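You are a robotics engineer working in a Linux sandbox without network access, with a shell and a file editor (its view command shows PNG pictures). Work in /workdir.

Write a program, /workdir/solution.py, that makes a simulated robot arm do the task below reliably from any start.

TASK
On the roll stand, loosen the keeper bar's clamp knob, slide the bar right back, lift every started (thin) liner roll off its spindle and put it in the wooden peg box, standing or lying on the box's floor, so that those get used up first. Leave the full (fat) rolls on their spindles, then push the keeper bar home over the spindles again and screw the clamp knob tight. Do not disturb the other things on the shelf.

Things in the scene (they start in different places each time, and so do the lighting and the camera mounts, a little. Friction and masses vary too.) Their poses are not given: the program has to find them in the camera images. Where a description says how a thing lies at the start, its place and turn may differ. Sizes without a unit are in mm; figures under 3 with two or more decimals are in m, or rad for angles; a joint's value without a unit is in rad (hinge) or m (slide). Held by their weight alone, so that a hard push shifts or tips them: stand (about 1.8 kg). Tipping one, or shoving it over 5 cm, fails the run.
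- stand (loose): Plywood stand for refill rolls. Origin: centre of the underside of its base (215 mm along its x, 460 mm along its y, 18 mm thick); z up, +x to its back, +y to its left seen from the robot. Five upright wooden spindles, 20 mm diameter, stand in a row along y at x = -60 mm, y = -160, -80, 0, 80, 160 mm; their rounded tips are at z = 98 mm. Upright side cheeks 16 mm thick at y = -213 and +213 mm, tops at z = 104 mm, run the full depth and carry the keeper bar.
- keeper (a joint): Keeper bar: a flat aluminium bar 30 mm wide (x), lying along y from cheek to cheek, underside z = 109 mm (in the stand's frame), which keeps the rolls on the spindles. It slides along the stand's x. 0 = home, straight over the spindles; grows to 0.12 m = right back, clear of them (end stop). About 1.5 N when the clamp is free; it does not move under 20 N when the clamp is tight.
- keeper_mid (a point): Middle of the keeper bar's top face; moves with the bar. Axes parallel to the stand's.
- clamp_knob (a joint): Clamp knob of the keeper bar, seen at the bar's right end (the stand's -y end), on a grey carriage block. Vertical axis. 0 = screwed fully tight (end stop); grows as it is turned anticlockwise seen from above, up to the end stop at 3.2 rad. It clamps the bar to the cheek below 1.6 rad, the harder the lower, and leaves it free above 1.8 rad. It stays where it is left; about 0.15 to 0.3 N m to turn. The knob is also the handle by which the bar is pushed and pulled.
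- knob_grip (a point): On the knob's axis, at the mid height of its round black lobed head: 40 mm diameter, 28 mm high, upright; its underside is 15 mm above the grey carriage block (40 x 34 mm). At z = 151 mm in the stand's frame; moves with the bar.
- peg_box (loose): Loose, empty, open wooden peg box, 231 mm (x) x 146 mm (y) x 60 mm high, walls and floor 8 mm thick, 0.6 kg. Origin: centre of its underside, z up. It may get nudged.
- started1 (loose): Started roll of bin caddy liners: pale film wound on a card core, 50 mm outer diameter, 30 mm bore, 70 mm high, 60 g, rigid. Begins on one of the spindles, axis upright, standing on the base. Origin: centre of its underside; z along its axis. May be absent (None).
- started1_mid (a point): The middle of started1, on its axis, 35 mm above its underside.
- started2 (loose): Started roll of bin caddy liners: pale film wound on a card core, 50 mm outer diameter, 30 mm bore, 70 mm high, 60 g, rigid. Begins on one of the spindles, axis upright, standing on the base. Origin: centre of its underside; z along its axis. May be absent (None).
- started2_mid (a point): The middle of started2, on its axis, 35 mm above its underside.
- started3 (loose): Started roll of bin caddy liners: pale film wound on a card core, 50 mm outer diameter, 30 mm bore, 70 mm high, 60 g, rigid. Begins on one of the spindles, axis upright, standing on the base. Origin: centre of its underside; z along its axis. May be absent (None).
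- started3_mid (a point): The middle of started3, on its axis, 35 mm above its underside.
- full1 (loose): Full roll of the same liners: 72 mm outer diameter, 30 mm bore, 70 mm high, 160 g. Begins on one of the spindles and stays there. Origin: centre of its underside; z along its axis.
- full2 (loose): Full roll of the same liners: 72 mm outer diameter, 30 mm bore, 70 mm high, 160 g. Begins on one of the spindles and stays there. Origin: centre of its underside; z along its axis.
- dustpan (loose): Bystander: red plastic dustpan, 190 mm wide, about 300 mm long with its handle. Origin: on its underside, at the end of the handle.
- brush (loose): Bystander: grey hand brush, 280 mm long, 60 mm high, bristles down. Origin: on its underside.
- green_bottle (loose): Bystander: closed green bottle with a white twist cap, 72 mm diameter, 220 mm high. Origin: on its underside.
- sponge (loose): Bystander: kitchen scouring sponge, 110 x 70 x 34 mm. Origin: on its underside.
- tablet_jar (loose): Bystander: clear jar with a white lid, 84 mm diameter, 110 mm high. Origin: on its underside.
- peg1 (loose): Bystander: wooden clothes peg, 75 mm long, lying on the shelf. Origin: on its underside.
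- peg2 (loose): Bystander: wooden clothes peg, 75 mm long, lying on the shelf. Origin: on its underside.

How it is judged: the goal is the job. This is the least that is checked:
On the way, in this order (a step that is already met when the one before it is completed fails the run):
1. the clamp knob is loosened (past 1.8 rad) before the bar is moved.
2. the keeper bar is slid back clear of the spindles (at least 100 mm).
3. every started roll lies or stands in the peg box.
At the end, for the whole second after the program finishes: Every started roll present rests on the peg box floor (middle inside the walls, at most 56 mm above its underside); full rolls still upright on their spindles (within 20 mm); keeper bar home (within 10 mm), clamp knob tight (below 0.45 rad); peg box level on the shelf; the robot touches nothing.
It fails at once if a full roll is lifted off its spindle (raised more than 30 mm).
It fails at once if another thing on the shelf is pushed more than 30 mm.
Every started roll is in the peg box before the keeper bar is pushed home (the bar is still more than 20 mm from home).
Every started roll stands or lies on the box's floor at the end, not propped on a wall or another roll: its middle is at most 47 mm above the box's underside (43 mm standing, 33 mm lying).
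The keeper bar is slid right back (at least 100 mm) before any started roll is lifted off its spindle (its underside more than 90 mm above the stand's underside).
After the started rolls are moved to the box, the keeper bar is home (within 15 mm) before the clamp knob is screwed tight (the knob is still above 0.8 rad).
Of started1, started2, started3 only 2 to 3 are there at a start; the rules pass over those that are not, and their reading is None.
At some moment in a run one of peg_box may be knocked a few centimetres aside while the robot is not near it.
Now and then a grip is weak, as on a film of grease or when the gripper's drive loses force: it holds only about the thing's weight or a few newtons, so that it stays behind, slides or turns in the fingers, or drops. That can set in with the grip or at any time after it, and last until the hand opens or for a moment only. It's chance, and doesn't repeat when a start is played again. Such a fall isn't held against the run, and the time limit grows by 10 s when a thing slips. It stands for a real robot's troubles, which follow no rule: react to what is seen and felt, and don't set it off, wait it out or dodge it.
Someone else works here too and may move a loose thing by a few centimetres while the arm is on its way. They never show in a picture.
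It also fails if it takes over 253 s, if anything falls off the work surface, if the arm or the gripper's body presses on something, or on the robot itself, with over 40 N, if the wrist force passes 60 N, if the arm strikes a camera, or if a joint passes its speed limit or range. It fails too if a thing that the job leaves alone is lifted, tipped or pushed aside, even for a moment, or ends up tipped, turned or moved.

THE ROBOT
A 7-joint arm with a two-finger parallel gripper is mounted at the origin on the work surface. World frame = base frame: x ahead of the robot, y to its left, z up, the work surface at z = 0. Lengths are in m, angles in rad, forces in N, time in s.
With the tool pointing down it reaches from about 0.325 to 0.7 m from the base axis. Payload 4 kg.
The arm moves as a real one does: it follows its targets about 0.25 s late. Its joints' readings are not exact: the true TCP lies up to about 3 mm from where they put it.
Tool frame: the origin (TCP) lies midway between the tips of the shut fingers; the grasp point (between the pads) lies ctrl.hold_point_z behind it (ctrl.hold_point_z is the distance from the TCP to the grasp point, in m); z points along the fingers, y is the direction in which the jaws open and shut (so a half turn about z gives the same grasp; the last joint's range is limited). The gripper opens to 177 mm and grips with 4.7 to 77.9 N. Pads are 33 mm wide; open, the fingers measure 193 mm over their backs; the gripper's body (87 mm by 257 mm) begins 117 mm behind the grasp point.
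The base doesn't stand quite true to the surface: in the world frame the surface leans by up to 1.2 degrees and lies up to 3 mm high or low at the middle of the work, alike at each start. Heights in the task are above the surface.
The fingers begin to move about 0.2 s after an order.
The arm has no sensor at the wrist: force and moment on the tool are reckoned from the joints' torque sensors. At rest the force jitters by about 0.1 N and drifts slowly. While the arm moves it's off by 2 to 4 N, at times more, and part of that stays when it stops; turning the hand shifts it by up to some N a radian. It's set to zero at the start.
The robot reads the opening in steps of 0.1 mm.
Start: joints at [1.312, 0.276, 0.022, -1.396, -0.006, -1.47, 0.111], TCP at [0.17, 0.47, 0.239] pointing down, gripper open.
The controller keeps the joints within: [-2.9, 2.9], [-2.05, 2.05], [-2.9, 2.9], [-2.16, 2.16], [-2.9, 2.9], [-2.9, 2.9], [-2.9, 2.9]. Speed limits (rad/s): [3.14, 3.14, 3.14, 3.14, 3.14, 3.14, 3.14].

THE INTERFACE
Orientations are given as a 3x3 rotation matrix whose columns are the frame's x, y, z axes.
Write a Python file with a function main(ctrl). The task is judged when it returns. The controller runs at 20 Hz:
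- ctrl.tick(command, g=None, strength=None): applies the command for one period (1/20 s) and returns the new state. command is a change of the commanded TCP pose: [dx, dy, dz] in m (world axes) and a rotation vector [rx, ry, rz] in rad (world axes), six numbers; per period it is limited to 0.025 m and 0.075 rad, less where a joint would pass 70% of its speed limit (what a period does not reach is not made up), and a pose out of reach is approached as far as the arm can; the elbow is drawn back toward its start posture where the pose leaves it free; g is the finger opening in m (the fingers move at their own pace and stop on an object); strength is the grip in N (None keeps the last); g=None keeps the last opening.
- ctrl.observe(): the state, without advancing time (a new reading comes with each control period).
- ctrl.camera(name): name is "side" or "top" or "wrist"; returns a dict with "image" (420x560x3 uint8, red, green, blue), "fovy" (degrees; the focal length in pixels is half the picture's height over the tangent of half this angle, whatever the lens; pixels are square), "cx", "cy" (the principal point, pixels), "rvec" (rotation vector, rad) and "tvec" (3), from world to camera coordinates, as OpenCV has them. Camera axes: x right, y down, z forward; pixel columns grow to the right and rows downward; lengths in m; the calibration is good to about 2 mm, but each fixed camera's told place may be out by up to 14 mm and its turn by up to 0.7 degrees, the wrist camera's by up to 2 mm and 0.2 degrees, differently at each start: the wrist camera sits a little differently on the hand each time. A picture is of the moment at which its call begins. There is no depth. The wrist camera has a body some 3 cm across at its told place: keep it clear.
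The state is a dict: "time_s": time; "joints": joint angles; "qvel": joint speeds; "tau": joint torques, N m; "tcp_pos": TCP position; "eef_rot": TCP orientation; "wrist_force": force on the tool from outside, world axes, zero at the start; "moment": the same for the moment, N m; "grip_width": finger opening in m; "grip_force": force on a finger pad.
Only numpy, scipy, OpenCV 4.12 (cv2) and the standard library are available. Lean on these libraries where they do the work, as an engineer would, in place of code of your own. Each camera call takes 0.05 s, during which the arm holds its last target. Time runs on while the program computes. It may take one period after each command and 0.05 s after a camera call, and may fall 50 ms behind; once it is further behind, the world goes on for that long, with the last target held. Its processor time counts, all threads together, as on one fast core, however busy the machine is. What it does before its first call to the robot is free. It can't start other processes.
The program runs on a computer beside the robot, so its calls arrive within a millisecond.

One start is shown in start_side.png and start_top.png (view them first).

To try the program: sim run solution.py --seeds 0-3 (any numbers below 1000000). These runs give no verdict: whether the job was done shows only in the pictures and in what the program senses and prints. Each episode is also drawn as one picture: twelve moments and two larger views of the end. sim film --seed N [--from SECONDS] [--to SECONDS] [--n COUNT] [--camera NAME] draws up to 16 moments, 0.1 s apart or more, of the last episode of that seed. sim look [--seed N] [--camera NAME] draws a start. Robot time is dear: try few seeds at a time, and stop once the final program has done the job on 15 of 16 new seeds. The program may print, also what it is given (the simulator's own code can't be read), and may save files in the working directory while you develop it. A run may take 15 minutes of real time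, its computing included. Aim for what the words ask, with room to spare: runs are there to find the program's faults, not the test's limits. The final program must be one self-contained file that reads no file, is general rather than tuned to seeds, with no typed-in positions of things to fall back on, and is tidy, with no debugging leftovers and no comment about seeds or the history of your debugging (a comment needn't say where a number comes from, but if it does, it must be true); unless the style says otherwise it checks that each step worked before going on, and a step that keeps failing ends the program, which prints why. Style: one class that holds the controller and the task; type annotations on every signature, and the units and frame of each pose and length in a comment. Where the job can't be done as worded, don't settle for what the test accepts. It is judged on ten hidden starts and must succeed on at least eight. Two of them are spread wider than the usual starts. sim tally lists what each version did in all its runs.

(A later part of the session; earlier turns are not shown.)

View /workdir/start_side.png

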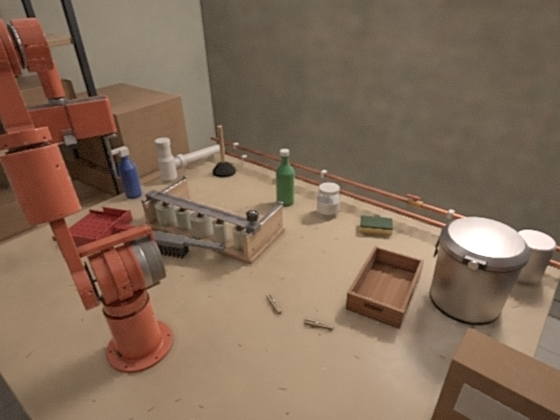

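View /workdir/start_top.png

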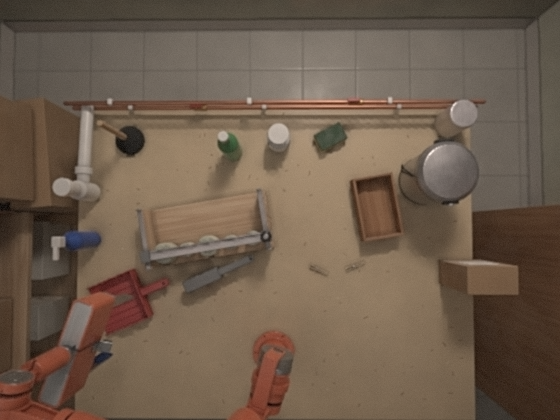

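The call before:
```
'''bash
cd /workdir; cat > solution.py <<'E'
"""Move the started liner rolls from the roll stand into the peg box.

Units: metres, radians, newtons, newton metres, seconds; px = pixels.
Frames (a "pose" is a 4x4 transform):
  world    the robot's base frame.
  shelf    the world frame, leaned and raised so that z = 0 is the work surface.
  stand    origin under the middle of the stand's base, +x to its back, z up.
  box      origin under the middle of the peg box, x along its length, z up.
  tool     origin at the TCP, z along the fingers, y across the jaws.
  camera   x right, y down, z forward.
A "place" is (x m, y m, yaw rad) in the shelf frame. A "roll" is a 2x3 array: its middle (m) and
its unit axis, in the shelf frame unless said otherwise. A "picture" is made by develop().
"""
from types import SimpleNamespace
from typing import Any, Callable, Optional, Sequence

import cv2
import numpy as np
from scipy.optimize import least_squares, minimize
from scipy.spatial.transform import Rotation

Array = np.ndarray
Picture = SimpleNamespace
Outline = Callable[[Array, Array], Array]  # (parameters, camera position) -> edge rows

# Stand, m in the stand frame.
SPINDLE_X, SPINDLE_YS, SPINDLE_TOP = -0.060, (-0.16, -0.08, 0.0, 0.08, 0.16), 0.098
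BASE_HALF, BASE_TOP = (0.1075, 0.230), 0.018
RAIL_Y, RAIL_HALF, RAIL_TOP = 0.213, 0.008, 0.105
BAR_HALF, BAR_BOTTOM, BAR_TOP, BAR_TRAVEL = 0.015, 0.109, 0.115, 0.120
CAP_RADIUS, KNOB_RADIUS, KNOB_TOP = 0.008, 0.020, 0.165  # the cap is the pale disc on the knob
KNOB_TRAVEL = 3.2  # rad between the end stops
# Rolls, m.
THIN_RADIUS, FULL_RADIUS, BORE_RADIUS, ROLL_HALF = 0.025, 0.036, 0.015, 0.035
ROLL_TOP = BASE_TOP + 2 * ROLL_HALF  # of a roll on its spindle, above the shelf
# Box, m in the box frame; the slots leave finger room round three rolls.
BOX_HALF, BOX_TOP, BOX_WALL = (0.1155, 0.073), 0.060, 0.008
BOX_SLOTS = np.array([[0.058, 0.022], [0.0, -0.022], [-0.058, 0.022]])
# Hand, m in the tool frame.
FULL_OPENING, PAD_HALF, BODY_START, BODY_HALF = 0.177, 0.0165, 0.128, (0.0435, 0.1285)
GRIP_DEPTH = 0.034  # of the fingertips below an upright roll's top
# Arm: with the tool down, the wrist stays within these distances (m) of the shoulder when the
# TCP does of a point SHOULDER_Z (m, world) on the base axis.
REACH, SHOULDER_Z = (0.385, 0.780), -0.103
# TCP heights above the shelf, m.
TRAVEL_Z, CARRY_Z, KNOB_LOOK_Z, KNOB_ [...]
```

    """Edge rows (shelf frame) of the rails, bar and cap, for a stand pose (shelf frame) and a
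    slide (m) of the bar, seen from eye (m, shelf frame)."""
    eye, x = apply(np.linalg.inv(stand), eye), SPINDLE_X + slide
    rail, rows = (RAIL_TOP - 0.001, RAIL_TOP), [cap_edges(x, -RAIL_Y)]
    for side in (-1, 1):
        rows.append(line((x + side * BAR_HALF, -0.18), (x + side * BAR_HALF, 0.18), (side, 0),
                         (BAR_BOTTOM, BAR_TOP), METAL, eye))
        for y in (-RAIL_Y, RAIL_Y):
            edge_y, end_x = y + side * RAIL_HALF, side * BASE_HALF[0]
            rows.append(line((-0.098, edge_y), (0.098, edge_y), (0, side), rail, METAL, eye))
            rows.append(line((end_x, y - 0.005), (end_x, y + 0.005), (side, 0),
                             (RAIL_TOP, RAIL_TOP + 0.006), METAL, eye, 0.001))
    return placed(stand, np.vstack(rows))


def box_edges(place: Array, eye: Array) -> Array:
    """Edge rows (shelf frame) of the outline of the box at a place, seen from eye (m, shelf)."""
    eye, (x, y), rows = apply(np.linalg.inv(flat(place)), eye), BOX_HALF, []
    for side in (-1, 1):
        rows.append(line((side * x, -y), (side * x, y), (side, 0), (0, BOX_TOP), WOOD, eye))
        rows.append(line((-x, side * y), (x, side * y), (0, side), (0, BOX_TOP), WOOD, eye))
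    return placed(flat(place), np.vstack(rows))


def trace(picture: Picture, rows: Array, mount: Optional[Array],
          span: float) -> tuple[Array, Array, Array, int]:
    """Seek each edge row within a span (px). Returns which were found, their pixels and pixel
    normals, and how many lay in clear view."""
    pixels = project(picture, rows[:, :3], mount)
    normals = project(picture, rows[:, :3] + 0.001 * rows[:, 3:6], mount) - pixels
    along = project(picture, rows[:, :3] + 0.001 * np.cross(UP, rows[:, 3:6]), mount) - pixels
    along /= np.linalg.norm(along, axis=1, keepdims=True)
    normals -= along * np.sum(normals * along, axis=1, keepdims=True)
    normals /= np.linalg.norm(normals, axis=1, keepdims=True)
    steps = np.arange(-span - 1, span + 1.01, 0.25)
    probes = pixels[:, None] + steps[:, None] * normals[:, None]
    index = np.arange(len(rows))
    profiles = np.array([sample(c, probes) for c in picture.edges])[rows[:, 6].astype(int), index]
    fall = profiles[:, :-8] - profiles[:, 8:]
    peak = fall.argmax(axis=1)
    in_view = sample(picture.clear, probes).min(axis=1) > 0.99
    found = in_view & (fall[index, peak] > 0.15) & (peak > 0) & (peak < fall.shape[1] - 1)
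    return found, probes[index, peak + 4][found], normals[found], int(in_view.sum())


def fit(pictures: Sequence[Picture], outline: Outline, start: Sequence[float],
        spread: Sequence[float], spans: Sequence[float] = (8, 4, 2.5),
        with_mount: bool = False) -> tuple[Array, float]:
    """Fit an outline's parameters (m, rad), expected within a spread of start, to the pictures'
    edges, over shrinking spans (px). with_mount: the last six correct the camera (m, rad, camera
    frame). Returns them, and the least share of visible edges that a picture confirms."""
    start, spread = np.array(start, float), np.array(spread, float)
    eyes = [picture.camera[:3, 3] for picture in pictures]

    def mount(values: Array) -> Optional[Array]:
        return pose(values[-6:-3], values[-3:]) if with_mount else None

    def misses(values: Array) -> list[Array]:
        return [np.sum((project(picture, outline(values, eye)[found, :3], mount(values)) - pixels)
                       * normals, axis=1)
                for picture, eye, (found, pixels, normals, _) in zip(pictures, eyes, traces)]

    def residuals(values: Array) -> Array:
        miss = np.concatenate(misses(values))
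        return np.r_[miss * weights, (values - start) / spread]

    values = start
    for span in spans:
        traces = [trace(picture, outline(values, eye), mount(values), span)
                  for picture, eye in zip(pictures, eyes)]
        for _ in range(2):
            weights = 1 / np.hypot(1, np.concatenate(misses(values)) / (0.3 * span))
            values = least_squares(residuals, values, x_scale=spread, method="lm",
                                   xtol=1e-3, ftol=1e-2).x
    shares = [np.sum(np.abs(miss) < 1.5) / max(in_view, len(found) / 4)
              for miss, (found, _, _, in_view) in zip(misses(values), traces)]
    return values, float(min(shares))


# ------------------------------------------------------------------------------ finding things

def match_stand(picture: Picture, slide: float, around: Sequence[float], half: float,
                turn: float) -> tuple[Array, float]:
    """Rough place of the stand and its score, for a slide (m) of the bar, sought within half (m)
    and turn (rad) of a place."""
    cell = 0.004
    x, y = grid((0.125, 0.245), cell)
    to_rail = np.maximum(np.abs(np.abs(y) - RAIL_Y) - RAIL_HALF, np.abs(x) - BASE_HALF[0])
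    to_bar = np.maximum(np.abs(x - SPINDLE_X - slide) - BAR_HALF, np.abs(y) - RAIL_Y)
    outside = np.minimum(to_rail, to_bar)
    kernel = template((to_rail <= 0, 0.5), (to_bar <= 0, 0.5),
                      ((outside > 0.003) & (outside < 0.016), -1.0))
    return match(picture, picture.edges[METAL], kernel, cell, BAR_BOTTOM, around, (half, half),
                 np.arange(-turn, turn + 0.01, 0.04))


def find_stand(picture: Picture, around: Array, slide: float) -> Optional[tuple[Array, float]]:
    """Place of the stand and slide (m) of its bar, given their expected values."""
    for guess in (slide, *np.linspace(0, BAR_TRAVEL, 9)):
        place, _ = match_stand(picture, guess, around, 0.08, 0.2)
        values, share = fit([picture], lambda v, eye: stand_edges(flat(v), v[3], eye),
                            (*place, guess), (0.02, 0.02, 0.05, 0.02))
        ends = stand_edges(flat(values), values[3], picture.camera[:3, 3])
        ends = ends[np.abs(apply(np.linalg.inv(flat(values)), ends[:, :3])[:, 0]) > 0.105]
        if share > 0.55 and trace(picture, ends, None, 2.5)[0].mean() > 0.35:
            return values[:3], float(values[3])
    return None


def match_box(picture: Picture, around: Sequence[float], half: float, turn: float,
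              cell: float = 0.004) -> tuple[Array, float]:
    """Rough place of the box and its score, sought within half (m) and turn (rad) of a place."""
    x, y = grid(np.add(BOX_HALF, 0.028), cell)
    outside = np.maximum(np.abs(x) - BOX_HALF[0], np.abs(y) - BOX_HALF[1])
    kernel = template(((outside < 0) & (outside > -0.025), 1.0), (outside > 0.003, -1.0))
    return match(picture, picture.wood, kernel, cell, BOX_TOP, around, (half, half),
                 np.arange(-turn, turn + 0.01, 0.08))


def find_box(picture: Picture, around: Array) -> Optional[Array]:
    """Place of the box, near an expected place."""
    place, _ = match_box(picture, around, 0.09, 0.56)
    place, share = fit([picture], box_edges, place, (0.02, 0.02, 0.1), (14, 7, 3))
    return place if share > 0.5 else None


def find_knob(picture: Picture, around: Array) -> Optional[Array]:
    """Middle (m, shelf frame) of the knob's top, if it is close to the expected point."""
    radius = np.hypot(*grid((0.016, 0.016), 0.001))
    kernel = template((radius < 0.007, 1.0), ((radius > 0.009) & (radius < 0.016), -1.0))
    place, _ = match(picture, picture.edges[PALE], kernel, 0.001, KNOB_TOP,
                     (around[0], around[1], 0.0), (0.008, 0.008))
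    centre, share = fit([picture], lambda v, eye: cap_edges(*v), place[:2], (0.01, 0.01), (4, 2))
    return at_height(centre, KNOB_TOP) if share > 0.7 else None


def find_ring(picture: Picture, around: Array, radius: float,
              half: Sequence[float], yaw: float = 0.0) -> tuple[Array, float]:
    """The upright roll of a radius (m) whose top best matches within half sizes (m, turned by
    yaw) of a point (m, shelf frame) and at its height, and the score (1 at best)."""
    r = np.hypot(*grid((radius + 0.007, radius + 0.007), 0.001))
    kernel = template(((r > max(BORE_RADIUS + 0.002, radius - 0.009)) & (r < radius - 0.001), 1.0),
                      ((r > BORE_RADIUS - 0.006) & (r < BORE_RADIUS), -0.7),
                      ((r > radius + 0.001) & (r < radius + 0.007), -0.4))
    place, score = match(picture, picture.film, kernel, 0.001, around[2],
                         (around[0], around[1], yaw), half)
    return np.array([at_height(place, around[2] - ROLL_HALF), UP]), score


def loose_film(picture: Picture, known: Sequence[Array]) -> Array:
    """+1 on film that the known bodies (points, m, shelf frame) do not explain, 0 on those
    bodies and where the view is blocked, -1 elsewhere."""
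    film = cv2.morphologyEx((picture.film * picture.clear > 0.4).astype(np.uint8),
                            cv2.MORPH_OPEN, np.ones((3, 3)))
    contours, _ = cv2.findContours(film, cv2.RETR_LIST, cv2.CHAIN_APPROX_SIMPLE)
    cv2.drawContours(film, [c for c in contours if cv2.contourArea(c) < 1500], -1, 1, cv2.FILLED)
    evidence = (2.0 * film - 1).astype(np.float32) * picture.clear
    for body in known:
        evidence[cv2.dilate(silhouette(picture, body), np.ones((5, 5))) > 0] = 0
    return evidence


def find_loose_roll(pictures: Sequence[Picture], known: Sequence[Array], around: Array,
                    half: float) -> Optional[Array]:
    """A thin roll in any attitude within half (m) of a point (m, shelf frame), from its
    silhouettes, leaving out the known bodies (points, m, shelf frame)."""
    evidence = [loose_film(picture, known) for picture in pictures]
    x, y = grid((half, half), 0.008)
    voxels = np.vstack([np.dstack([x + around[0], y + around[1], np.full_like(x, z)])
                        for z in np.arange(THIN_RADIUS, 0.14, 0.012)])
    votes = sum(sample(cv2.blur(np.maximum(e, 0), (45, 45)), project(picture, voxels))
                for picture, e in zip(pictures, evidence)) / len(pictures)
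    if votes.max() < 0.3:
        return None
    seed = voxels.reshape(-1, 3)[votes.argmax()]
    sums = [np.cumsum(np.where(e < 0, 0.6 * e, e), axis=1, dtype=np.float32) for e in evidence]

    def as_roll(values: Array) -> Array:
        tilt, heading = values[3:]
        return np.array([values[:3], [np.sin(tilt) * np.cos(heading),
                                      np.sin(tilt) * np.sin(heading), np.cos(tilt)]])

    def coverage(roll: Array) -> tuple[float, float]:
        """Evidence under the silhouettes, by Green's theorem, and their area (px^2)."""
        points, total, area = cylinder(roll), 0.0, 0.0
        for picture, row_sums in zip(pictures, sums):
            hull = cv2.convexHull(project(picture, points).astype(np.float32))[:, 0]
            sides = np.roll(hull, -1, axis=0) - hull
            rim = hull + np.linspace(0.0625, 0.9375, 8, dtype=np.float32)[:, None, None] * sides
            values = cv2.remap(row_sums, rim - np.float32((0.5, 0)), None, cv2.INTER_LINEAR,
                               borderMode=cv2.BORDER_REPLICATE)
            total += float(values.mean(axis=0) @ sides[:, 1])
            area += cv2.contourArea(hull)
        return total, area

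    def cost(values: Array) -> float:
        roll = as_roll(values)
        sunk = max(half_extent(roll[1])[2] - roll[0, 2], 0)  # m below the shelf
        return 2e5 * sunk - coverage(roll)[0]

    def refine(values: Array, evaluations: int) -> Any:
        simplex = values + np.vstack([np.zeros(5), np.diag([0.008, 0.008, 0.012, 0.3, 0.3])])
        return minimize(cost, values, method="Nelder-Mead",
                        options={"initial_simplex": simplex, "maxfev": evaluations})

    attitudes = [(np.pi / 2, h) for h in np.arange(4) * np.pi / 4] \
        + [(0.5, h) for h in np.arange(4) * np.pi / 2]
    tried = sorted((refine(np.r_[seed, a], 70) for a in attitudes), key=lambda r: r.fun)
    roll = as_roll(min((refine(r.x, 220) for r in tried[:3]), key=lambda r: r.fun).x)
    total, area = coverage(roll)
    return roll if total > 0.3 * area else None


# ------------------------------------------------------------------------------------ the task

class RollTask:
    """Holds the controller and what is known of the scene, and carries out the job."""

    def __init__(self, ctrl: Any) -> None:
        self.ctrl = ctrl
        self.state = ctrl.observe()
        self.shelf = np.eye(4)  # pose of the shelf frame in the world frame
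        self.mount = np.eye(4)  # true pose of the wrist camera in its told frame
        self.target = self.tool()  # commanded tool pose, shelf frame
        self.opening = FULL_OPENING  # commanded, m
        self.strength = ROLL_GRIP_N  # commanded, N
        self.stand = np.zeros(3)  # place
        self.box = np.zeros(3)  # place
        self.slide = 0.0  # of the bar from home, m
        self.full: list[int] = []  # spindles with a full roll
        self.thin: list[int] = []  # spindles with a started roll
        self.boxed: list[Array] = []  # rolls at rest on the box's floor, box frame
        self.last_held = np.zeros(3)  # TCP (m, shelf frame) when a roll was last in the hand
        self.free_force = 0.0  # upward force reading (N) just before the knob was gripped
        self.press_force = 0.0  # smoothed excess of the push on the knob over PRESS_N, N
        self.press_lift = 0.0  # accumulated rise of the hand on the knob, m

    # ---- motion

    def tool(self) -> Array:
        """Measured tool pose, shelf frame."""
        world = np.eye(4)
        world[:3, :3], world[:3, 3] = self.state["eef_rot"], self.state["tcp_pos"]
        return np.linalg.inv(self.shelf) @ world

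    def step(self, target: Array) -> None:
        """Command a tool pose (shelf frame) close to the last one, for one period."""
        turn = Rotation.from_matrix(target[:3, :3] @ self.target[:3, :3].T).as_rotvec()
        shift, to_world = target[:3, 3] - self.target[:3, 3], self.shelf[:3, :3]
        self.state = self.ctrl.tick(np.r_[to_world @ shift, to_world @ turn],
                                    self.opening, self.strength)
        self.target = target

    def wait(self, seconds: float) -> None:
        """Hold the commanded pose."""
        for _ in range(round(seconds / PERIOD)):
            self.step(self.target)

    def move(self, goal: Array, speed: float = 0.35,
             abort: Optional[Callable[[], bool]] = None) -> bool:
        """Go straight to a tool pose (shelf frame) at a top speed (m/s); False if aborted.
        The yaw never passes through a half turn, which keeps the last joint in its range."""
        start = self.target
        first, last = (Rotation.from_matrix(p[:3, :3] @ np.diag([1, -1, -1])).as_euler("ZYX")
                       for p in (start, goal))
        shift = goal[:3, 3] - start[:3, 3]
        cruise = max(np.linalg.norm(shift) / speed, np.linalg.norm(last - first) / 1.3, PERIOD)
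        ramp = np.hanning(int(min(cruise, 0.1 + speed) / PERIOD) + 3)[1:-1]
        rates = np.convolve(np.ones(int(np.ceil(cruise / PERIOD))), ramp)
        for share in np.cumsum(rates) / rates.sum():
            turn = Rotation.from_euler("ZYX", first + share * (last - first) + (0, 0, np.pi))
            self.step(pose(start[:3, 3] + share * shift, turn.as_rotvec()))
            if abort is not None and abort():
                return False
        return True

    def settle(self) -> None:
        """Wait until the arm is still."""
        self.wait(0.3)
        for _ in range(20):
            if np.abs(self.state["qvel"]).max() < 0.012:
                return
            self.wait(PERIOD)

    def go(self, goal: Array, speed: float = 0.35) -> None:
        """Move to a tool pose (shelf frame) at a top speed (m/s) and take out what is left."""
        for _ in range(2):
            self.move(goal, speed)
            self.settle()
            actual = self.tool()
            if (np.linalg.norm(actual[:3, 3] - goal[:3, 3]) < 0.0015
                    and np.linalg.norm(actual[:3, :3] - goal[:3, :3]) < 0.01):
                return
            self.target = actual

    def rise(self, z: float, speed: float = 0.25) -> None:
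        """Bring the TCP straight up to at least height z (m, shelf frame) at a speed (m/s)."""
        if self.target[2, 3] < z - 0.002:
            goal = self.target.copy()
            goal[2, 3] = z
            self.move(goal, speed)

    def travel(self, goal: Array) -> None:
        """Go to a tool pose (shelf frame), crossing the shelf above the tallest things."""
        self.rise(TRAVEL_Z)
        above = goal.copy()
        above[:3, 3] = within_reach(at_height(goal[:3, 3], max(goal[2, 3], TRAVEL_Z)))
        if goal[2, 3] < TRAVEL_Z:
            self.move(above)
        self.go(goal)

    def lower(self, goal: Array, speed: float = 0.05, limit: float = 9.0) -> bool:
        """Feel the way down to a tool pose (shelf frame) at a speed (m/s). If the upward force
        grows by a limit (N), stop there and return False."""
        free = self.state["wrist_force"][2]

        def touching() -> bool:
            return self.state["wrist_force"][2] - free > limit

        arrived = self.move(goal, speed, touching)
        for _ in range(8):
            arrived = arrived and not touching()
            if arrived:
                self.wait(PERIOD)
        if not arrived:
            relief = self.target.copy()
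            relief[2, 3] = min(self.tool()[2, 3] + 0.001, relief[2, 3] + 0.024)
            self.step(relief)
            self.wait(0.3)
        return arrived

    def jaws(self, opening: float, strength: Optional[float] = None) -> float:
        """Move the jaws toward an opening (m) with a strength (N); returns where they stop (m)."""
        self.opening, self.strength = opening, strength or self.strength
        self.wait(0.35)
        for _ in range(40):
            before = self.state["grip_width"]
            self.wait(2 * PERIOD)
            if abs(self.state["grip_width"] - before) < 0.0003:
                break
        return self.state["grip_width"]

    # ---- looking

    def photo(self, name: str = "wrist") -> Picture:
        """A picture from a camera; in the wrist's, the hand is marked as blocking the view."""
        shot = self.ctrl.camera(name)
        camera = np.linalg.inv(pose(shot["tvec"], shot["rvec"]) @ self.shelf)
        if name != "wrist":
            return develop(shot, camera)
        picture = develop(shot, camera @ self.mount)
        inner = self.state["grip_width"] / 2 - 0.001
        for side in (-1, 1):
            finger = [(x, side * y, z) for x in (-PAD_HALF - 0.003, PAD_HALF + 0.003)
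                      for z, thickness in ((0.003, 0.013), (-BODY_START, 0.034))
                      for y in (inner, inner + thickness)]
            picture.clear[silhouette(picture, apply(self.tool(), finger)) > 0] = 0
        picture.clear[-18:] = 0
        self.state = self.ctrl.observe()
        return picture

    def view(self, point: Array, distance: float, yaw: float = 0.0) -> Picture:
        """Open the hand and picture a point (m, shelf frame) from a distance (m) above it, with
        the tool at a yaw (rad) and leaning so that the camera looks straight down."""
        self.rise(TRAVEL_Z)
        self.opening = FULL_OPENING
        back = (0.03 + 0.17 * distance) * np.array([np.cos(yaw), np.sin(yaw), 0.0])
        position = point - back + (distance - 0.24) * UP
        tilt = 0.25 if np.linalg.norm(position[:2]) > 0.33 else 0.0
        position[2] = max(position[2], TRAVEL_Z)
        self.move(hand(within_reach(position), yaw, tilt))
        self.settle()
        return self.photo()

    def on_stand(self, x: float, y: float, z: float) -> Array:
        """A point (m, stand frame) in the shelf frame."""
        return apply(flat(self.stand), (x, y, z))

    def knob(self) -> Array:
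        """Middle of the knob's top, m in the shelf frame."""
        return self.on_stand(SPINDLE_X + self.slide, -RAIL_Y, KNOB_TOP)

    def spindle(self, index: int) -> Array:
        """Middle of the top of a roll centred on a spindle, m in the shelf frame."""
        return self.on_stand(SPINDLE_X, SPINDLE_YS[index], ROLL_TOP)

    def survey(self) -> None:
        """Find the stand and the box roughly, anywhere in front of the robot."""
        picture = self.photo("top")
        ahead = (REACH[1] / 2, 0.0, 0.0)
        self.stand, stand_score = match_stand(picture, 0.0, ahead, 0.45, 0.8)
        self.box, box_score = match_box(picture, ahead, 0.55, 1.6, 0.006)
        if min(stand_score, box_score) < 0.2:
            raise RuntimeError("the top camera does not show both the stand and the peg box")

    def look_at_stand(self) -> Picture:
        """Measure the place of the stand and the slide of its bar."""
        for attempt in range(TRIES):
            picture = self.view(self.on_stand(0.0, 0.0, RAIL_TOP), 0.50 + 0.02 * attempt,
                                self.stand[2] + 0.1 * attempt * (-1) ** attempt)
            found = find_stand(picture, self.stand, self.slide)
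            if found is not None:
                self.stand, self.slide = found
                return picture
        raise RuntimeError("the wrist camera cannot make out the stand")

    def calibrate(self) -> None:
        """Measure the lean and height of the shelf and the seating of the wrist camera, from an
        overview of the stand and views of the knob from opposite sides."""
        def stand_pose(values: Array) -> Array:
            return pose((values[0], values[1], values[4]), (values[5], values[6], 0.0)) \
                @ flat((0.0, 0.0, values[2]))

        for _ in range(TRIES):
            pictures = [self.look_at_stand()]
            for side in (1, -1):
                self.travel(hand(at_height(self.knob(), KNOB_LOOK_Z + 0.02),
                                 self.stand[2] + side * np.pi / 2))
                pictures.append(self.photo())
            values, share = fit(
                pictures, lambda v, eye: stand_edges(stand_pose(v), v[3], eye),
                np.r_[self.stand, self.slide, np.zeros(9)],
                [0.02, 0.02, 0.05, 0.01, 0.005, 0.01, 0.01] + 3 * [0.0007] + 3 * [0.0015],
                (14, 8, 4, 2.5), with_mount=True)
            if share > 0.5:
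                self.stand, self.slide = values[:3], values[3]
                self.shelf = stand_pose(values) @ np.linalg.inv(flat(self.stand))
                self.target = np.linalg.inv(self.shelf) @ self.target
                self.mount = pose(values[-6:-3], values[-3:])
                return
        raise RuntimeError("the views of the stand do not agree with each other")

    def ring_scores(self, picture: Picture, radius: float) -> Array:
        """For each spindle, how well it shows a roll of a radius (m)."""
        return np.array([find_ring(picture, self.spindle(index), radius, (0.007, 0.007))[1]
                         for index in range(len(SPINDLE_YS))])

    def take_stock(self) -> None:
        """Sort the spindles into those with a full roll, a started roll, or none."""
        for _ in range(TRIES):
            picture = self.look_at_stand()
            full, thin = (self.ring_scores(picture, r) for r in (FULL_RADIUS, THIN_RADIUS))
            if not self.full and np.sum(full > np.maximum(thin, 0.5)) == 2:
                self.full = list(np.flatnonzero(full > np.maximum(thin, 0.5)))
            if self.full:
                self.thin = [i for i in np.flatnonzero(thin > 0.5) if i not in self.full]
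                return
        raise RuntimeError("cannot tell the two full rolls from the started ones")

    def known_rolls(self, rings: int = 2) -> list[Array]:
        """Surface points (m, shelf frame) of each roll on a spindle or at rest in the box; those
        on spindles are widened by their play."""
        bodies = [cylinder(np.array([self.spindle(i) - ROLL_HALF * UP, UP]), radius + 0.004, rings)
                  for spindles, radius in ((self.full, FULL_RADIUS), (self.thin, THIN_RADIUS))
                  for i in spindles]
        return bodies + [apply(flat(self.box), cylinder(r, rings=rings)) for r in self.boxed]

    def obstacles(self, near: Array) -> Array:
        """Upper surface points (m, shelf frame) of the stand, box and rolls near a point."""
        bar_x = SPINDLE_X + self.slide
        stand = [slab(bar_x, 0, BAR_HALF, RAIL_Y, BAR_TOP),
                 slab(bar_x, -RAIL_Y, KNOB_RADIUS, KNOB_RADIUS, KNOB_TOP)]
        stand += [slab(SPINDLE_X, y, 0.008, 0.008, SPINDLE_TOP) for y in SPINDLE_YS]
        box = []
        for side in (-1, 1):
            stand += [slab(0, side * RAIL_Y, BASE_HALF[0], RAIL_HALF, RAIL_TOP),
                      slab(bar_x, side * RAIL_Y, 0.020, 0.017, 0.122),
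                      slab(side * (BASE_HALF[0] - 0.01), 0, 0.01, BASE_HALF[1], BASE_TOP),
                      slab(0, side * BASE_HALF[1], BASE_HALF[0], 0.0, BASE_TOP)]
            wall = BOX_WALL / 2
            box += [slab(side * (BOX_HALF[0] - wall), 0, wall, BOX_HALF[1], BOX_TOP),
                    slab(0, side * (BOX_HALF[1] - wall), BOX_HALF[0], wall, BOX_TOP)]
        points = np.vstack([apply(flat(self.stand), np.vstack(stand)),
                            apply(flat(self.box), np.vstack(box)), *self.known_rolls(6)])
        return points[np.linalg.norm(points[:, :2] - near[:2], axis=1) < 0.22]

    def in_box_frame(self, roll: Array) -> Array:
        """A roll (shelf frame) in the box frame."""
        to_box = np.linalg.inv(flat(self.box))
        return np.array([apply(to_box, roll[0]), to_box[:3, :3] @ roll[1]])

    def rests_in_box(self, roll: Array) -> bool:
        """Whether a roll (shelf frame) stands or lies on the box's floor."""
        middle, axis = self.in_box_frame(roll)
        inside = np.all(np.abs(middle[:2]) < np.subtract(BOX_HALF, BOX_WALL + 0.015))
        standing = abs(axis[2]) > 0.97 and middle[2] < BOX_WALL + ROLL_HALF + 0.006
        lying = abs(axis[2]) < 0.3 and middle[2] < BOX_WALL + THIN_RADIUS + 0.008
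        return bool(inside and (standing or lying))

    def standing_in_box(self, picture: Picture) -> list[Array]:
        """The rolls (box frame) that a picture shows upright on the box's floor."""
        rolls, rest = [], Picture(**vars(picture))
        room = np.subtract(BOX_HALF, BOX_WALL + THIN_RADIUS - 0.003)
        while True:
            roll, score = find_ring(rest, at_height(self.box, BOX_WALL + 2 * ROLL_HALF),
                                    THIN_RADIUS, room, self.box[2])
            if score < 0.75:
                return rolls
            rolls.append(self.in_box_frame(roll))
            top = cylinder(roll)[24:]
            rest.film = np.where(silhouette(picture, top) > 0, np.float32(0), rest.film)

    def side_views(self, point: Array) -> list[Picture]:
        """Pictures of a point (m, shelf frame) from three sides."""
        offsets = ((-0.03, 0.08, 0.0), (0.06, 0.0, 0.0), (-0.03, -0.08, 0.0))  # m
        return [self.view(point + offset, 0.50 - point[2]) for offset in offsets]

    def look_in_box(self, expected: int) -> Optional[Array]:
        """Measure the box's place and list the rolls at rest in it. Returns a roll (shelf frame)
        that is in or on the box but not at rest on its floor, if there is one."""
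        for attempt in range(TRIES):
            picture = self.view(at_height(self.box, BOX_TOP), 0.43 + 0.04 * attempt)
            place = find_box(picture, self.box)
            if place is not None:
                break
        else:
            raise RuntimeError("the wrist camera cannot make out the peg box")
        self.box = place
        self.boxed = self.standing_in_box(picture)
        walls = [(x * BOX_HALF[0], y * BOX_HALF[1], BOX_TOP) for x in (-1, 1) for y in (-1, 1)]
        inside = silhouette(picture, apply(flat(self.box), walls)) > 0
        if len(self.boxed) >= expected \
                or np.sum(loose_film(picture, self.known_rolls())[inside] > 0) < 400:
            return None
        pictures = self.side_views(at_height(self.box, BOX_TOP))
        while len(self.boxed) < expected:
            roll = find_loose_roll(pictures, self.known_rolls(), self.box, BOX_HALF[0])
            if roll is None or not self.rests_in_box(roll):
                return roll
            self.boxed.append(self.in_box_frame(roll))
        return None

    def search(self) -> Optional[Array]:
        """Seek a dropped roll (shelf frame), starting where it left the hand."""
        ring = [(0.0, 0.0), (-0.15, 0.0), (0.0, 0.3), (0.0, -0.3), (0.2, 0.0)]  # m
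        for offset in ring:
            around = at_height(self.last_held[:2] + offset, THIN_RADIUS)
            picture = self.view(around, 0.58)
            x, y = grid((0.35, 0.35), 0.005)
            points = around + np.dstack([x, y, 0 * x])
            film = np.maximum(loose_film(picture, self.known_rolls()), 0)
            votes = sample(cv2.blur(film, (31, 31)), project(picture, points))
            if votes.max() > 0.35:
                around = points.reshape(-1, 3)[votes.argmax()]
                roll = find_loose_roll(self.side_views(around), self.known_rolls(), around, 0.08)
                if roll is not None:
                    return roll
        return None

    # ---- knob and bar

    def grip_knob(self, turn: float) -> Array:
        """Grip the knob with the tool's x at a turn (rad) from the stand's. Returns the TCP
        position (m, shelf frame) of the grip."""
        for _ in range(TRIES):
            self.opening = 0.062
            above = hand(at_height(self.knob(), KNOB_LOOK_Z), self.stand[2] + turn)
            near = np.linalg.norm(self.target[:2, 3] - above[:2, 3]) < 0.02
            (self.go if near else self.travel)(above)
            knob = find_knob(self.photo(), self.knob())
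            if knob is not None:
                self.go(hand(at_height(knob, KNOB_TOP + 0.012), self.stand[2] + turn), 0.1)
                if self.lower(hand(at_height(knob, KNOB_GRIP_Z), self.stand[2] + turn)):
                    self.free_force = self.state["wrist_force"][2]
                    self.press_force = self.press_lift = 0.0
                    if abs(self.jaws(0.0, KNOB_GRIP_N) - 2 * KNOB_RADIUS) < 0.005:
                        return self.target[:3, 3].copy()
                self.release_knob()
            self.look_at_stand()
        raise RuntimeError("cannot get hold of the clamp knob")

    def release_knob(self) -> None:
        """Let go of the knob and rise clear of it."""
        self.jaws(0.062)
        self.rise(KNOB_LOOK_Z, 0.12)

    def step_on_knob(self, position: Array, turn: float) -> None:
        """One period with the TCP at a position (m, shelf frame) and the tool at a turn (rad)
        from the stand's x, yielding vertically so as to bear lightly on the knob."""
        excess = self.state["wrist_force"][2] - self.free_force - PRESS_N
        self.press_force += 0.25 * (excess - self.press_force)
        self.press_lift = float(np.clip(self.press_lift + 4e-6 * excess, -0.003, 0.003))
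        lift = self.press_lift + 1.0e-4 * self.press_force
        self.step(hand(position + lift * UP, self.stand[2] + turn))

    def turn_knob(self, position: Array, start: float, end: float, brisk: float) -> Optional[float]:
        """Turn the knob, held at a position (m, shelf frame), from one tool turn to another (rad
        from the stand's x), briskly for a first part (rad). Returns the turn at which it met
        resistance, if it did."""
        sign, turn, torques = np.sign(end - start), start, []
        while sign * (end - turn) > 0:
            turn += sign * PERIOD * (0.8 if abs(turn - start) < brisk else 0.3)
            self.step_on_knob(position, turn)
            torques.append(-sign * self.state["tau"][6])
            if len(torques) > 12 \
                    and np.mean(torques[-2:]) - np.median(torques[6:-4][-16:]) > STOP_NM:
                x_axis = flat(self.stand)[:3, :3].T @ self.tool()[:3, 0]
                met = float(np.arctan2(x_axis[1], x_axis[0]))
                self.spin(position, turn, met - sign * 0.02, 1.4)
                return met
        return None

    def spin(self, position: Array, start: float, end: float, rate: float) -> None:
        """Turn the hand on the knob at a position (m, shelf frame) from one turn to another (rad
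        from the stand's x) at a rate (rad/s), and come to rest."""
        for turn in np.linspace(start, end, int(abs(end - start) / rate / PERIOD) + 2)[1:]:
            self.step_on_knob(position, turn)
        for _ in range(6):
            self.step_on_knob(position, end)

    def screw_knob(self, sign: int) -> tuple[Array, float]:
        """Turn the knob anticlockwise (+1) or clockwise (-1) to its end stop and keep hold of it.
        The stop counts once it is felt twice at the same angle, which a slipping grip cannot
        feign. Returns the TCP position (m, shelf frame) and tool turn (rad from the stand's x)."""
        start = -sign * np.pi / 2
        for attempt in range(TRIES):
            position = self.grip_knob(start)
            self.spin(position, start, start, 1.0)
            begin = start
            if attempt:  # the knob may be at its stop already: make room for a run-up
                begin = start - sign * 0.3
                self.spin(position, start, begin, 0.4)
            met = self.turn_knob(position, begin, start + sign * (KNOB_TRAVEL + 0.3),
                                 0.0 if attempt else KNOB_TRAVEL - 0.55)
            if met is not None:
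                self.spin(position, met - sign * 0.02, met - sign * 0.28, 0.8)
                again = self.turn_knob(position, met - sign * 0.28, met + sign * 0.2, 0.0)
                if again is not None and abs(again - met) < 0.12:
                    return position, again - sign * 0.02
            print("the knob's end stop was not felt; gripping again")
            self.release_knob()
        raise RuntimeError("the clamp knob does not turn to its end stop")

    def push_bar(self, position: Array, turn: float, goal: float) -> None:
        """Slide the bar to a goal (m from home) by the knob, held at a position (m, shelf frame)
        and turn (rad from the stand's x); then let go."""
        along = flat(self.stand)[:3, 0]
        distance = goal - self.slide + np.sign(goal - self.slide) * 0.001
        free = self.state["wrist_force"] @ along
        rates = np.convolve(np.ones(int(abs(distance) / 0.045 / PERIOD) + 1), np.hanning(9))
        shift = 0.0
        for shift in distance * np.r_[np.cumsum(rates) / rates.sum(), np.ones(8)]:
            self.step_on_knob(position + shift * along, turn)
            if abs(self.state["wrist_force"] @ along - free) > 14.0:
                break
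        self.slide = float(np.clip(self.slide + shift, 0.0, BAR_TRAVEL))
        self.release_knob()

    def bring_bar(self, goal: float) -> None:
        """See that the free bar is at a goal (m from home), pushing it there as needed."""
        for _ in range(TRIES):
            self.look_at_stand()
            if abs(self.slide - goal) < 0.005:
                return
            self.push_bar(self.grip_knob(np.pi / 2), np.pi / 2, goal)
        raise RuntimeError("the keeper bar does not slide to the end of its travel")

    def open_keeper(self) -> None:
        """Loosen the knob and slide the bar right back."""
        position, turn = self.screw_knob(+1)
        self.spin(position, turn, turn - 0.15, 0.6)
        self.push_bar(position, turn - 0.15, BAR_TRAVEL)
        self.bring_bar(BAR_TRAVEL)

    def close_keeper(self) -> None:
        """Push the bar home and screw the knob tight."""
        self.bring_bar(0.0)
        self.screw_knob(-1)
        self.release_knob()
        self.look_at_stand()
        if abs(self.slide) > 0.008:
            raise RuntimeError("the keeper bar left home while the knob was tightened")

    # ---- rolls

    def holding(self) -> bool:
        """Whether the closed jaws are kept apart by a roll; notes where that last was so."""
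        held = self.state["grip_width"] > 2 * THIN_RADIUS - 0.006
        if held:
            self.last_held = self.tool()[:3, 3]
        return held

    def close_on(self, roll: Array, size: float) -> Optional[Array]:
        """Close on a roll (shelf frame) that is a size (m) across. Returns it in the tool frame."""
        if abs(self.jaws(0.0, ROLL_GRIP_N) - size) > 0.007:
            return None
        to_tool = np.linalg.inv(self.tool())
        return np.array([apply(to_tool, roll[0]) * (1, 0, 1), to_tool[:3, :3] @ roll[1]])

    def sag(self, held: Array) -> float:
        """How far (m) an upright held roll (tool frame) is seen to have slid down."""
        picture, top = self.photo(), apply(self.tool(), held[0]) + ROLL_HALF * UP
        picture.clear[:] = 1
        drops = np.arange(-0.004, GRIP_DEPTH, 0.002)
        scores = [find_ring(picture, top - d * UP, THIN_RADIUS, (0.001, 0.001))[1] for d in drops]
        return float(drops[np.argmax(scores)]) if max(scores) > 0.45 else GRIP_DEPTH

    def lift_from_spindle(self, index: int) -> Optional[Array]:
        """Lift the started roll off a spindle. Returns it in the tool frame, or None."""
        top, yaw = self.spindle(index), self.stand[2] + np.pi / 2
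        self.last_held, self.opening = top, 0.074
        self.travel(hand(top + 0.04 * UP, yaw))
        roll, score = find_ring(self.photo(), top, THIN_RADIUS, (0.02, 0.02))
        if score < 0.5 or np.linalg.norm(roll[0, :2] - top[:2]) > 0.009:
            print("the roll is not where it was seen")
            return None
        self.move(hand(at_height(roll[0], SPINDLE_TOP + 0.01), yaw), 0.1)
        grip = hand(at_height(roll[0], ROLL_TOP - GRIP_DEPTH), yaw)
        held = self.close_on(roll, 2 * THIN_RADIUS) if self.lower(grip) else None
        if held is not None:
            self.move(hand(at_height(top, ROLL_TOP - GRIP_DEPTH + 0.006), yaw), 0.04)
            self.move(hand(at_height(top, CARRY_Z), yaw), 0.12)
            self.wait(0.25)
            if self.holding() and self.sag(held) < 0.008:
                return held
            print("the roll slipped on its way off the spindle")
            if self.holding():
                self.lower(hand(at_height(top, ROLL_TOP - 0.005), yaw), 0.04, 6.0)
        self.jaws(0.074)
        return None

    def plan_grip(self, roll: Array) -> Optional[tuple[Array, float, float]]:
        """The roomiest grip of a loose roll (shelf frame): the tool pose (shelf frame), the size
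        of the roll across the jaws (m) and the opening (m) to come down with."""
        middle, axis = roll
        heading, lean = np.arctan2(axis[1], axis[0]), np.hypot(axis[0], axis[1])
        if lean < 0.2:
            ways = [(yaw, 2 * THIN_RADIUS) for yaw in np.arange(12) * np.pi / 12]
        else:
            ways = [(heading, 2 * THIN_RADIUS)]
            if lean > 0.97:
                ways.append((heading + np.pi / 2, 2 * ROLL_HALF))
        top = middle[2] + half_extent(axis)[2]
        z = top - GRIP_DEPTH if lean < 0.2 else middle[2] - 0.012
        tops, bearing, options = self.obstacles(middle), np.arctan2(middle[1], middle[0]), []
        for yaw, size in ways:
            yaw = bearing + (yaw - bearing + np.pi / 2) % np.pi - np.pi / 2
            across = hand(middle, yaw)[:3, 1]
            for play in (0.022, 0.012):  # m, both sides together
                for shift in (0.0, -play / 3, play / 3):
                    for lift in (0.0, 0.008):
                        tool = hand(at_height(middle + shift * across, z + lift), yaw)
                        gap = min(clearance(tool, size + play, tops), play / 2 - abs(shift))
                        merit = gap - 0.2 * lift - 0.1 * (size - 2 * THIN_RADIUS)
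                        options.append((merit, gap, tool, size, size + play))
        _, gap, tool, size, opening = max(options, key=lambda option: option[0])
        return (tool, size, opening) if gap > -0.002 else None

    def lift_loose(self, roll: Array) -> Optional[Array]:
        """Pick up a dropped or propped roll (shelf frame). Returns it in the tool frame."""
        plan = self.plan_grip(roll)
        if plan is None:
            raise RuntimeError("a dropped roll lies where the fingers have no room")
        tool, size, self.opening = plan
        if np.linalg.norm(tool[:3, 3] - SHOULDER_Z * UP) > REACH[1]:
            raise RuntimeError("a dropped roll lies out of reach")
        if not reachable(tool[:3, 3]):  # leaning toward the base moves the wrist outward
            short = REACH[0] - np.linalg.norm(tool[:3, 3] - SHOULDER_Z * UP)
            sideways = np.cross(UP, roll[0]) / np.linalg.norm(roll[0, :2])
            tool[:3, :3] = pose((0, 0, 0), sideways * min(short / 0.25, 0.6))[:3, :3] @ tool[:3, :3]
        self.last_held = roll[0]
        self.travel(pose(0.085 * UP) @ tool)
        picture = self.photo()
        if loose_film(picture, [])[silhouette(picture, cylinder(roll)) > 0].mean() < 0.15:
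            print("the dropped roll has moved on")
            return None
        held = self.close_on(roll, size) if self.lower(tool, 0.04, 7.0) else None
        if held is not None:
            self.rise(max(CARRY_Z, self.target[2, 3] + 0.06), 0.12)
            if self.holding():
                return held
        self.jaws(plan[2])
        self.rise(self.target[2, 3] + 0.06, 0.1)
        return None

    def plan_drop(self, held: Array, extra: Array) -> Array:
        """Tool pose (shelf frame) that sets a held roll (tool frame) on a free part of the box's
        floor, keeping clear of extra obstacle points (m, shelf frame) too."""
        tops, options = np.vstack([self.obstacles(self.box), extra]), []
        opening = self.state["grip_width"] + 0.012
        z = BOX_WALL + half_extent(held[1])[2] + held[0, 2]
        x, y = grid((0.075, 0.033), 0.011)
        spots = np.vstack([BOX_SLOTS, np.c_[x.ravel(), y.ravel()]])
        for turn in (np.pi / 2, 0.0):
            for rank, spot in enumerate(spots):
                tool = hand(apply(flat(self.box), (*spot, z)), self.box[2] + turn)
                tool[:2, 3] -= (tool[:3, :3] @ held[0])[:2]
                if reachable(at_height(tool[:3, 3], CARRY_Z)):
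                    gap = clearance(tool, opening, tops, held)
                    if gap > 0.011 and (rank < len(BOX_SLOTS) or not self.boxed):
                        return tool
                    options.append((gap, tool))
            if options and max(gap for gap, _ in options) > 0.007:
                break
        gap, tool = max(options, key=lambda option: option[0], default=(-1.0, None))
        if gap < 0.0:
            raise RuntimeError("there is no room within reach on the box's floor")
        return tool

    def carry_to_box(self) -> bool:
        """Carry the held roll over the box, round the front of the stand; False if it fell."""
        here = apply(np.linalg.inv(flat(self.stand)), self.target[:3, 3])
        z, front = max(here[2], CARRY_Z), -BASE_HALF[0] - 0.045
        route = []
        if here[1] > -BASE_HALF[1] - 0.05:
            if here[0] > SPINDLE_X + 0.02:
                z = TRAVEL_Z
                self.rise(z)
            route = [self.on_stand(min(front, here[0]), here[1], z),
                     self.on_stand(front, -BASE_HALF[1] - 0.01, z)]
        goals = [hand(within_reach(p), self.stand[2] + np.pi / 2) for p in route]
        over_box = apply(flat(self.box), (0.0, -0.025, max(z, CARRY_Z + 0.025)))
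        goals.append(hand(within_reach(over_box), self.box[2] + np.pi / 2))
        return all(self.move(goal, 0.25, lambda: not self.holding()) for goal in goals)

    def put_in_box(self, held: Array) -> None:
        """Take a held roll (tool frame) to the box and set it down on the floor."""
        for attempt in range(TRIES):
            if not (self.carry_to_box() and self.holding()):
                break
            self.settle()
            picture = self.photo()
            hanging = np.vstack([cylinder(held + [[0, 0, d], [0, 0, 0]], THIN_RADIUS + 0.006)
                                 for d in (-0.005, 0.025)])
            picture.clear[silhouette(picture, apply(self.tool(), hanging)) > 0] = 0
            place = find_box(picture, self.box)
            if place is None:
                self.rise(self.target[2, 3] + 0.04)
                continue
            moved = np.linalg.norm((place - self.box) * (1, 1, 0.1)) > 0.012
            self.box = place
            if moved and self.target[2, 3] < TRAVEL_Z and not attempt:
                continue
            tool = self.plan_drop(held, self.unexplained(picture))
            if not self.move(pose((0, 0, 0.085)) @ tool, 0.2, lambda: not self.holding()):
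                break
            self.move(pose((0, 0, 0.07)) @ tool, 0.1)
            self.wait(0.3)
            self.lower(pose((0, 0, 0.012)) @ tool, 0.05, 6.0) \
                and self.lower(pose((0, 0, -0.006)) @ tool, 0.02, 4.0)
            if not self.holding() or self.target[2, 3] - tool[2, 3] < GRIP_DEPTH:
                self.jaws(max(self.state["grip_width"], 2 * THIN_RADIUS) + 0.012)
                self.rise(self.target[2, 3] + 0.05, 0.1)
                return
            print("the roll touched something above the box's floor")
            self.rise(CARRY_Z, 0.1)
        else:
            raise RuntimeError("cannot set the roll down in the peg box")
        print("the roll fell on the way to the box")
        self.wait(0.5)

    def unexplained(self, picture: Picture) -> Array:
        """Points (m, shelf frame) over the box where a picture shows film of no listed roll."""
        points = apply(flat(self.box), slab(0, 0, *BOX_HALF, BOX_TOP))
        evidence = cv2.erode(loose_film(picture, self.known_rolls()), np.ones((11, 11)))
        return points[sample(evidence, project(picture, points)[None])[0] > 0.5]

    def fill_box(self, total: int) -> None:
        """Work until a total of started rolls is seen at rest on the box's floor."""
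        for _ in range(total + 2 * TRIES):
            stray = self.look_in_box(total - len(self.thin))
            if len(self.boxed) >= total:
                return
            self.take_stock()
            if stray is None and len(self.boxed) + len(self.thin) < total:
                stray = self.search()
            if stray is not None:
                held = self.lift_loose(stray)
            elif self.thin:
                held = self.lift_from_spindle(self.thin.pop(0))
            else:
                raise RuntimeError("a started roll is neither in the box nor anywhere in sight")
            if held is not None:
                self.put_in_box(held)
        raise RuntimeError("the started rolls keep failing to reach the box")

    def run(self) -> None:
        """The whole job."""
        self.survey()
        self.calibrate()
        self.open_keeper()
        self.take_stock()
        total = len(self.thin)
        if total not in (2, 3):
            raise RuntimeError(f"{total} started rolls were seen, where there are two or three")
        self.fill_box(total)
        self.close_keeper()
        self.fill_box(total)
        print(f"done: {total} started rolls are in the box, the bar is home and clamped")


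def main(ctrl: Any) -> None:
    """Entry point: do the job, or say why it was given up."""
    try:
        RollTask(ctrl).run()
    except RuntimeError as reason:
        print(f"stopped: {reason}")
E
cat > t1.py <<'E'
import pickle,glob,time,numpy as np,cv2
from solution import *
np.set_printoptions(precision=4,suppress=True,linewidth=170)
def pic(p): return develop(p,np.linalg.inv(pose(p['tvec'],p['rvec'])))
for k in (223814938,223815641,223815909):
    P=pickle.load(open(f'd/r{k}.pkl','rb'))['pics']
    t=time.process_time(); T=pic(P[0]); s,ss=match_stand(T,0,(.39,0,0),.45,.8); b,bs=match_box(T,(.39,0,0),.55,1.6,.006); print(s,ss,b,bs,time.process_time()-t)
    t=time.process_time(); print(find_stand(pic(P[2]),s,0),time.process_time()-t)
    t=time.process_time(); print(find_box(pic(P[5]),b),time.process_time()-t)
P=pickle.load(open('d/r223964739.pkl','rb'))['pics']
s,sl=find_stand(pic(P[0]),np.array([.62,.12,-.1]),0);print(s,sl)
def sp(v): return pose((v[0],v[1],v[4]),(v[5],v[6],0))@flat((0,0,v[2]))
t=time.process_time()
v,sh=fit([pic(P[i]) for i in (0,3,5)],lambda v,e:stand_edges(sp(v),v[3],e),np.r_[s,sl,np.zeros(9)],[0.02, 0.02, 0.05, 0.01, 0.005, 0.01, 0.01] + 3 * [0.0007] + 3 * [0.0015],(14,8,4,2.5),True)
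print(v,sh,time.process_time()-t,apply(sp(v),(-.06+v[3],-.213,.165)))
E
OMP_NUM_THREADS=1 OPENBLAS_NUM_THREADS=1 python3 t1.py
```

```text
[ 0.6425  0.1227 -0.12  ] 0.5162079334259033 [ 0.6098 -0.3132 -0.24  ] 0.732518196105957 0.371315714
(array([ 0.6297,  0.1176, -0.1256]), 0.0012362360064605545) 0.06139381799999999
[ 0.5999 -0.3208 -0.2333] 0.038682945999999996
[0.5338 0.2136 0.16  ] 0.480642169713974 [ 0.5333 -0.2112  0.08  ] 0.7397809028625488 0.35546975599999997
None 0.58491041
[ 0.5429 -0.2321  0.0661] 0.03903217899999989
[ 0.6021  0.1435 -0.08  ] 0.518221378326416 [ 0.463  -0.2349  0.08  ] 0.6006394028663635 0.35407502000000024
(array([ 0.591 ,  0.1326, -0.1053]), 0.0005674222997404742) 0.060741611000000084
[ 0.45   -0.2404  0.0958] 0.040371332999999954
[ 0.6296  0.1179 -0.126 ] 0.00048433235770645487
[ 0.6309  0.1186 -0.1173  0.0002 -0.0001 -0.0153 -0.0039 -0.0014  0.0007  0.0002  0.0023  0.0014 -0.0051] 0.7346938775510204 0.4227444659999997 [ 0.5459 -0.0834  0.1677]
```

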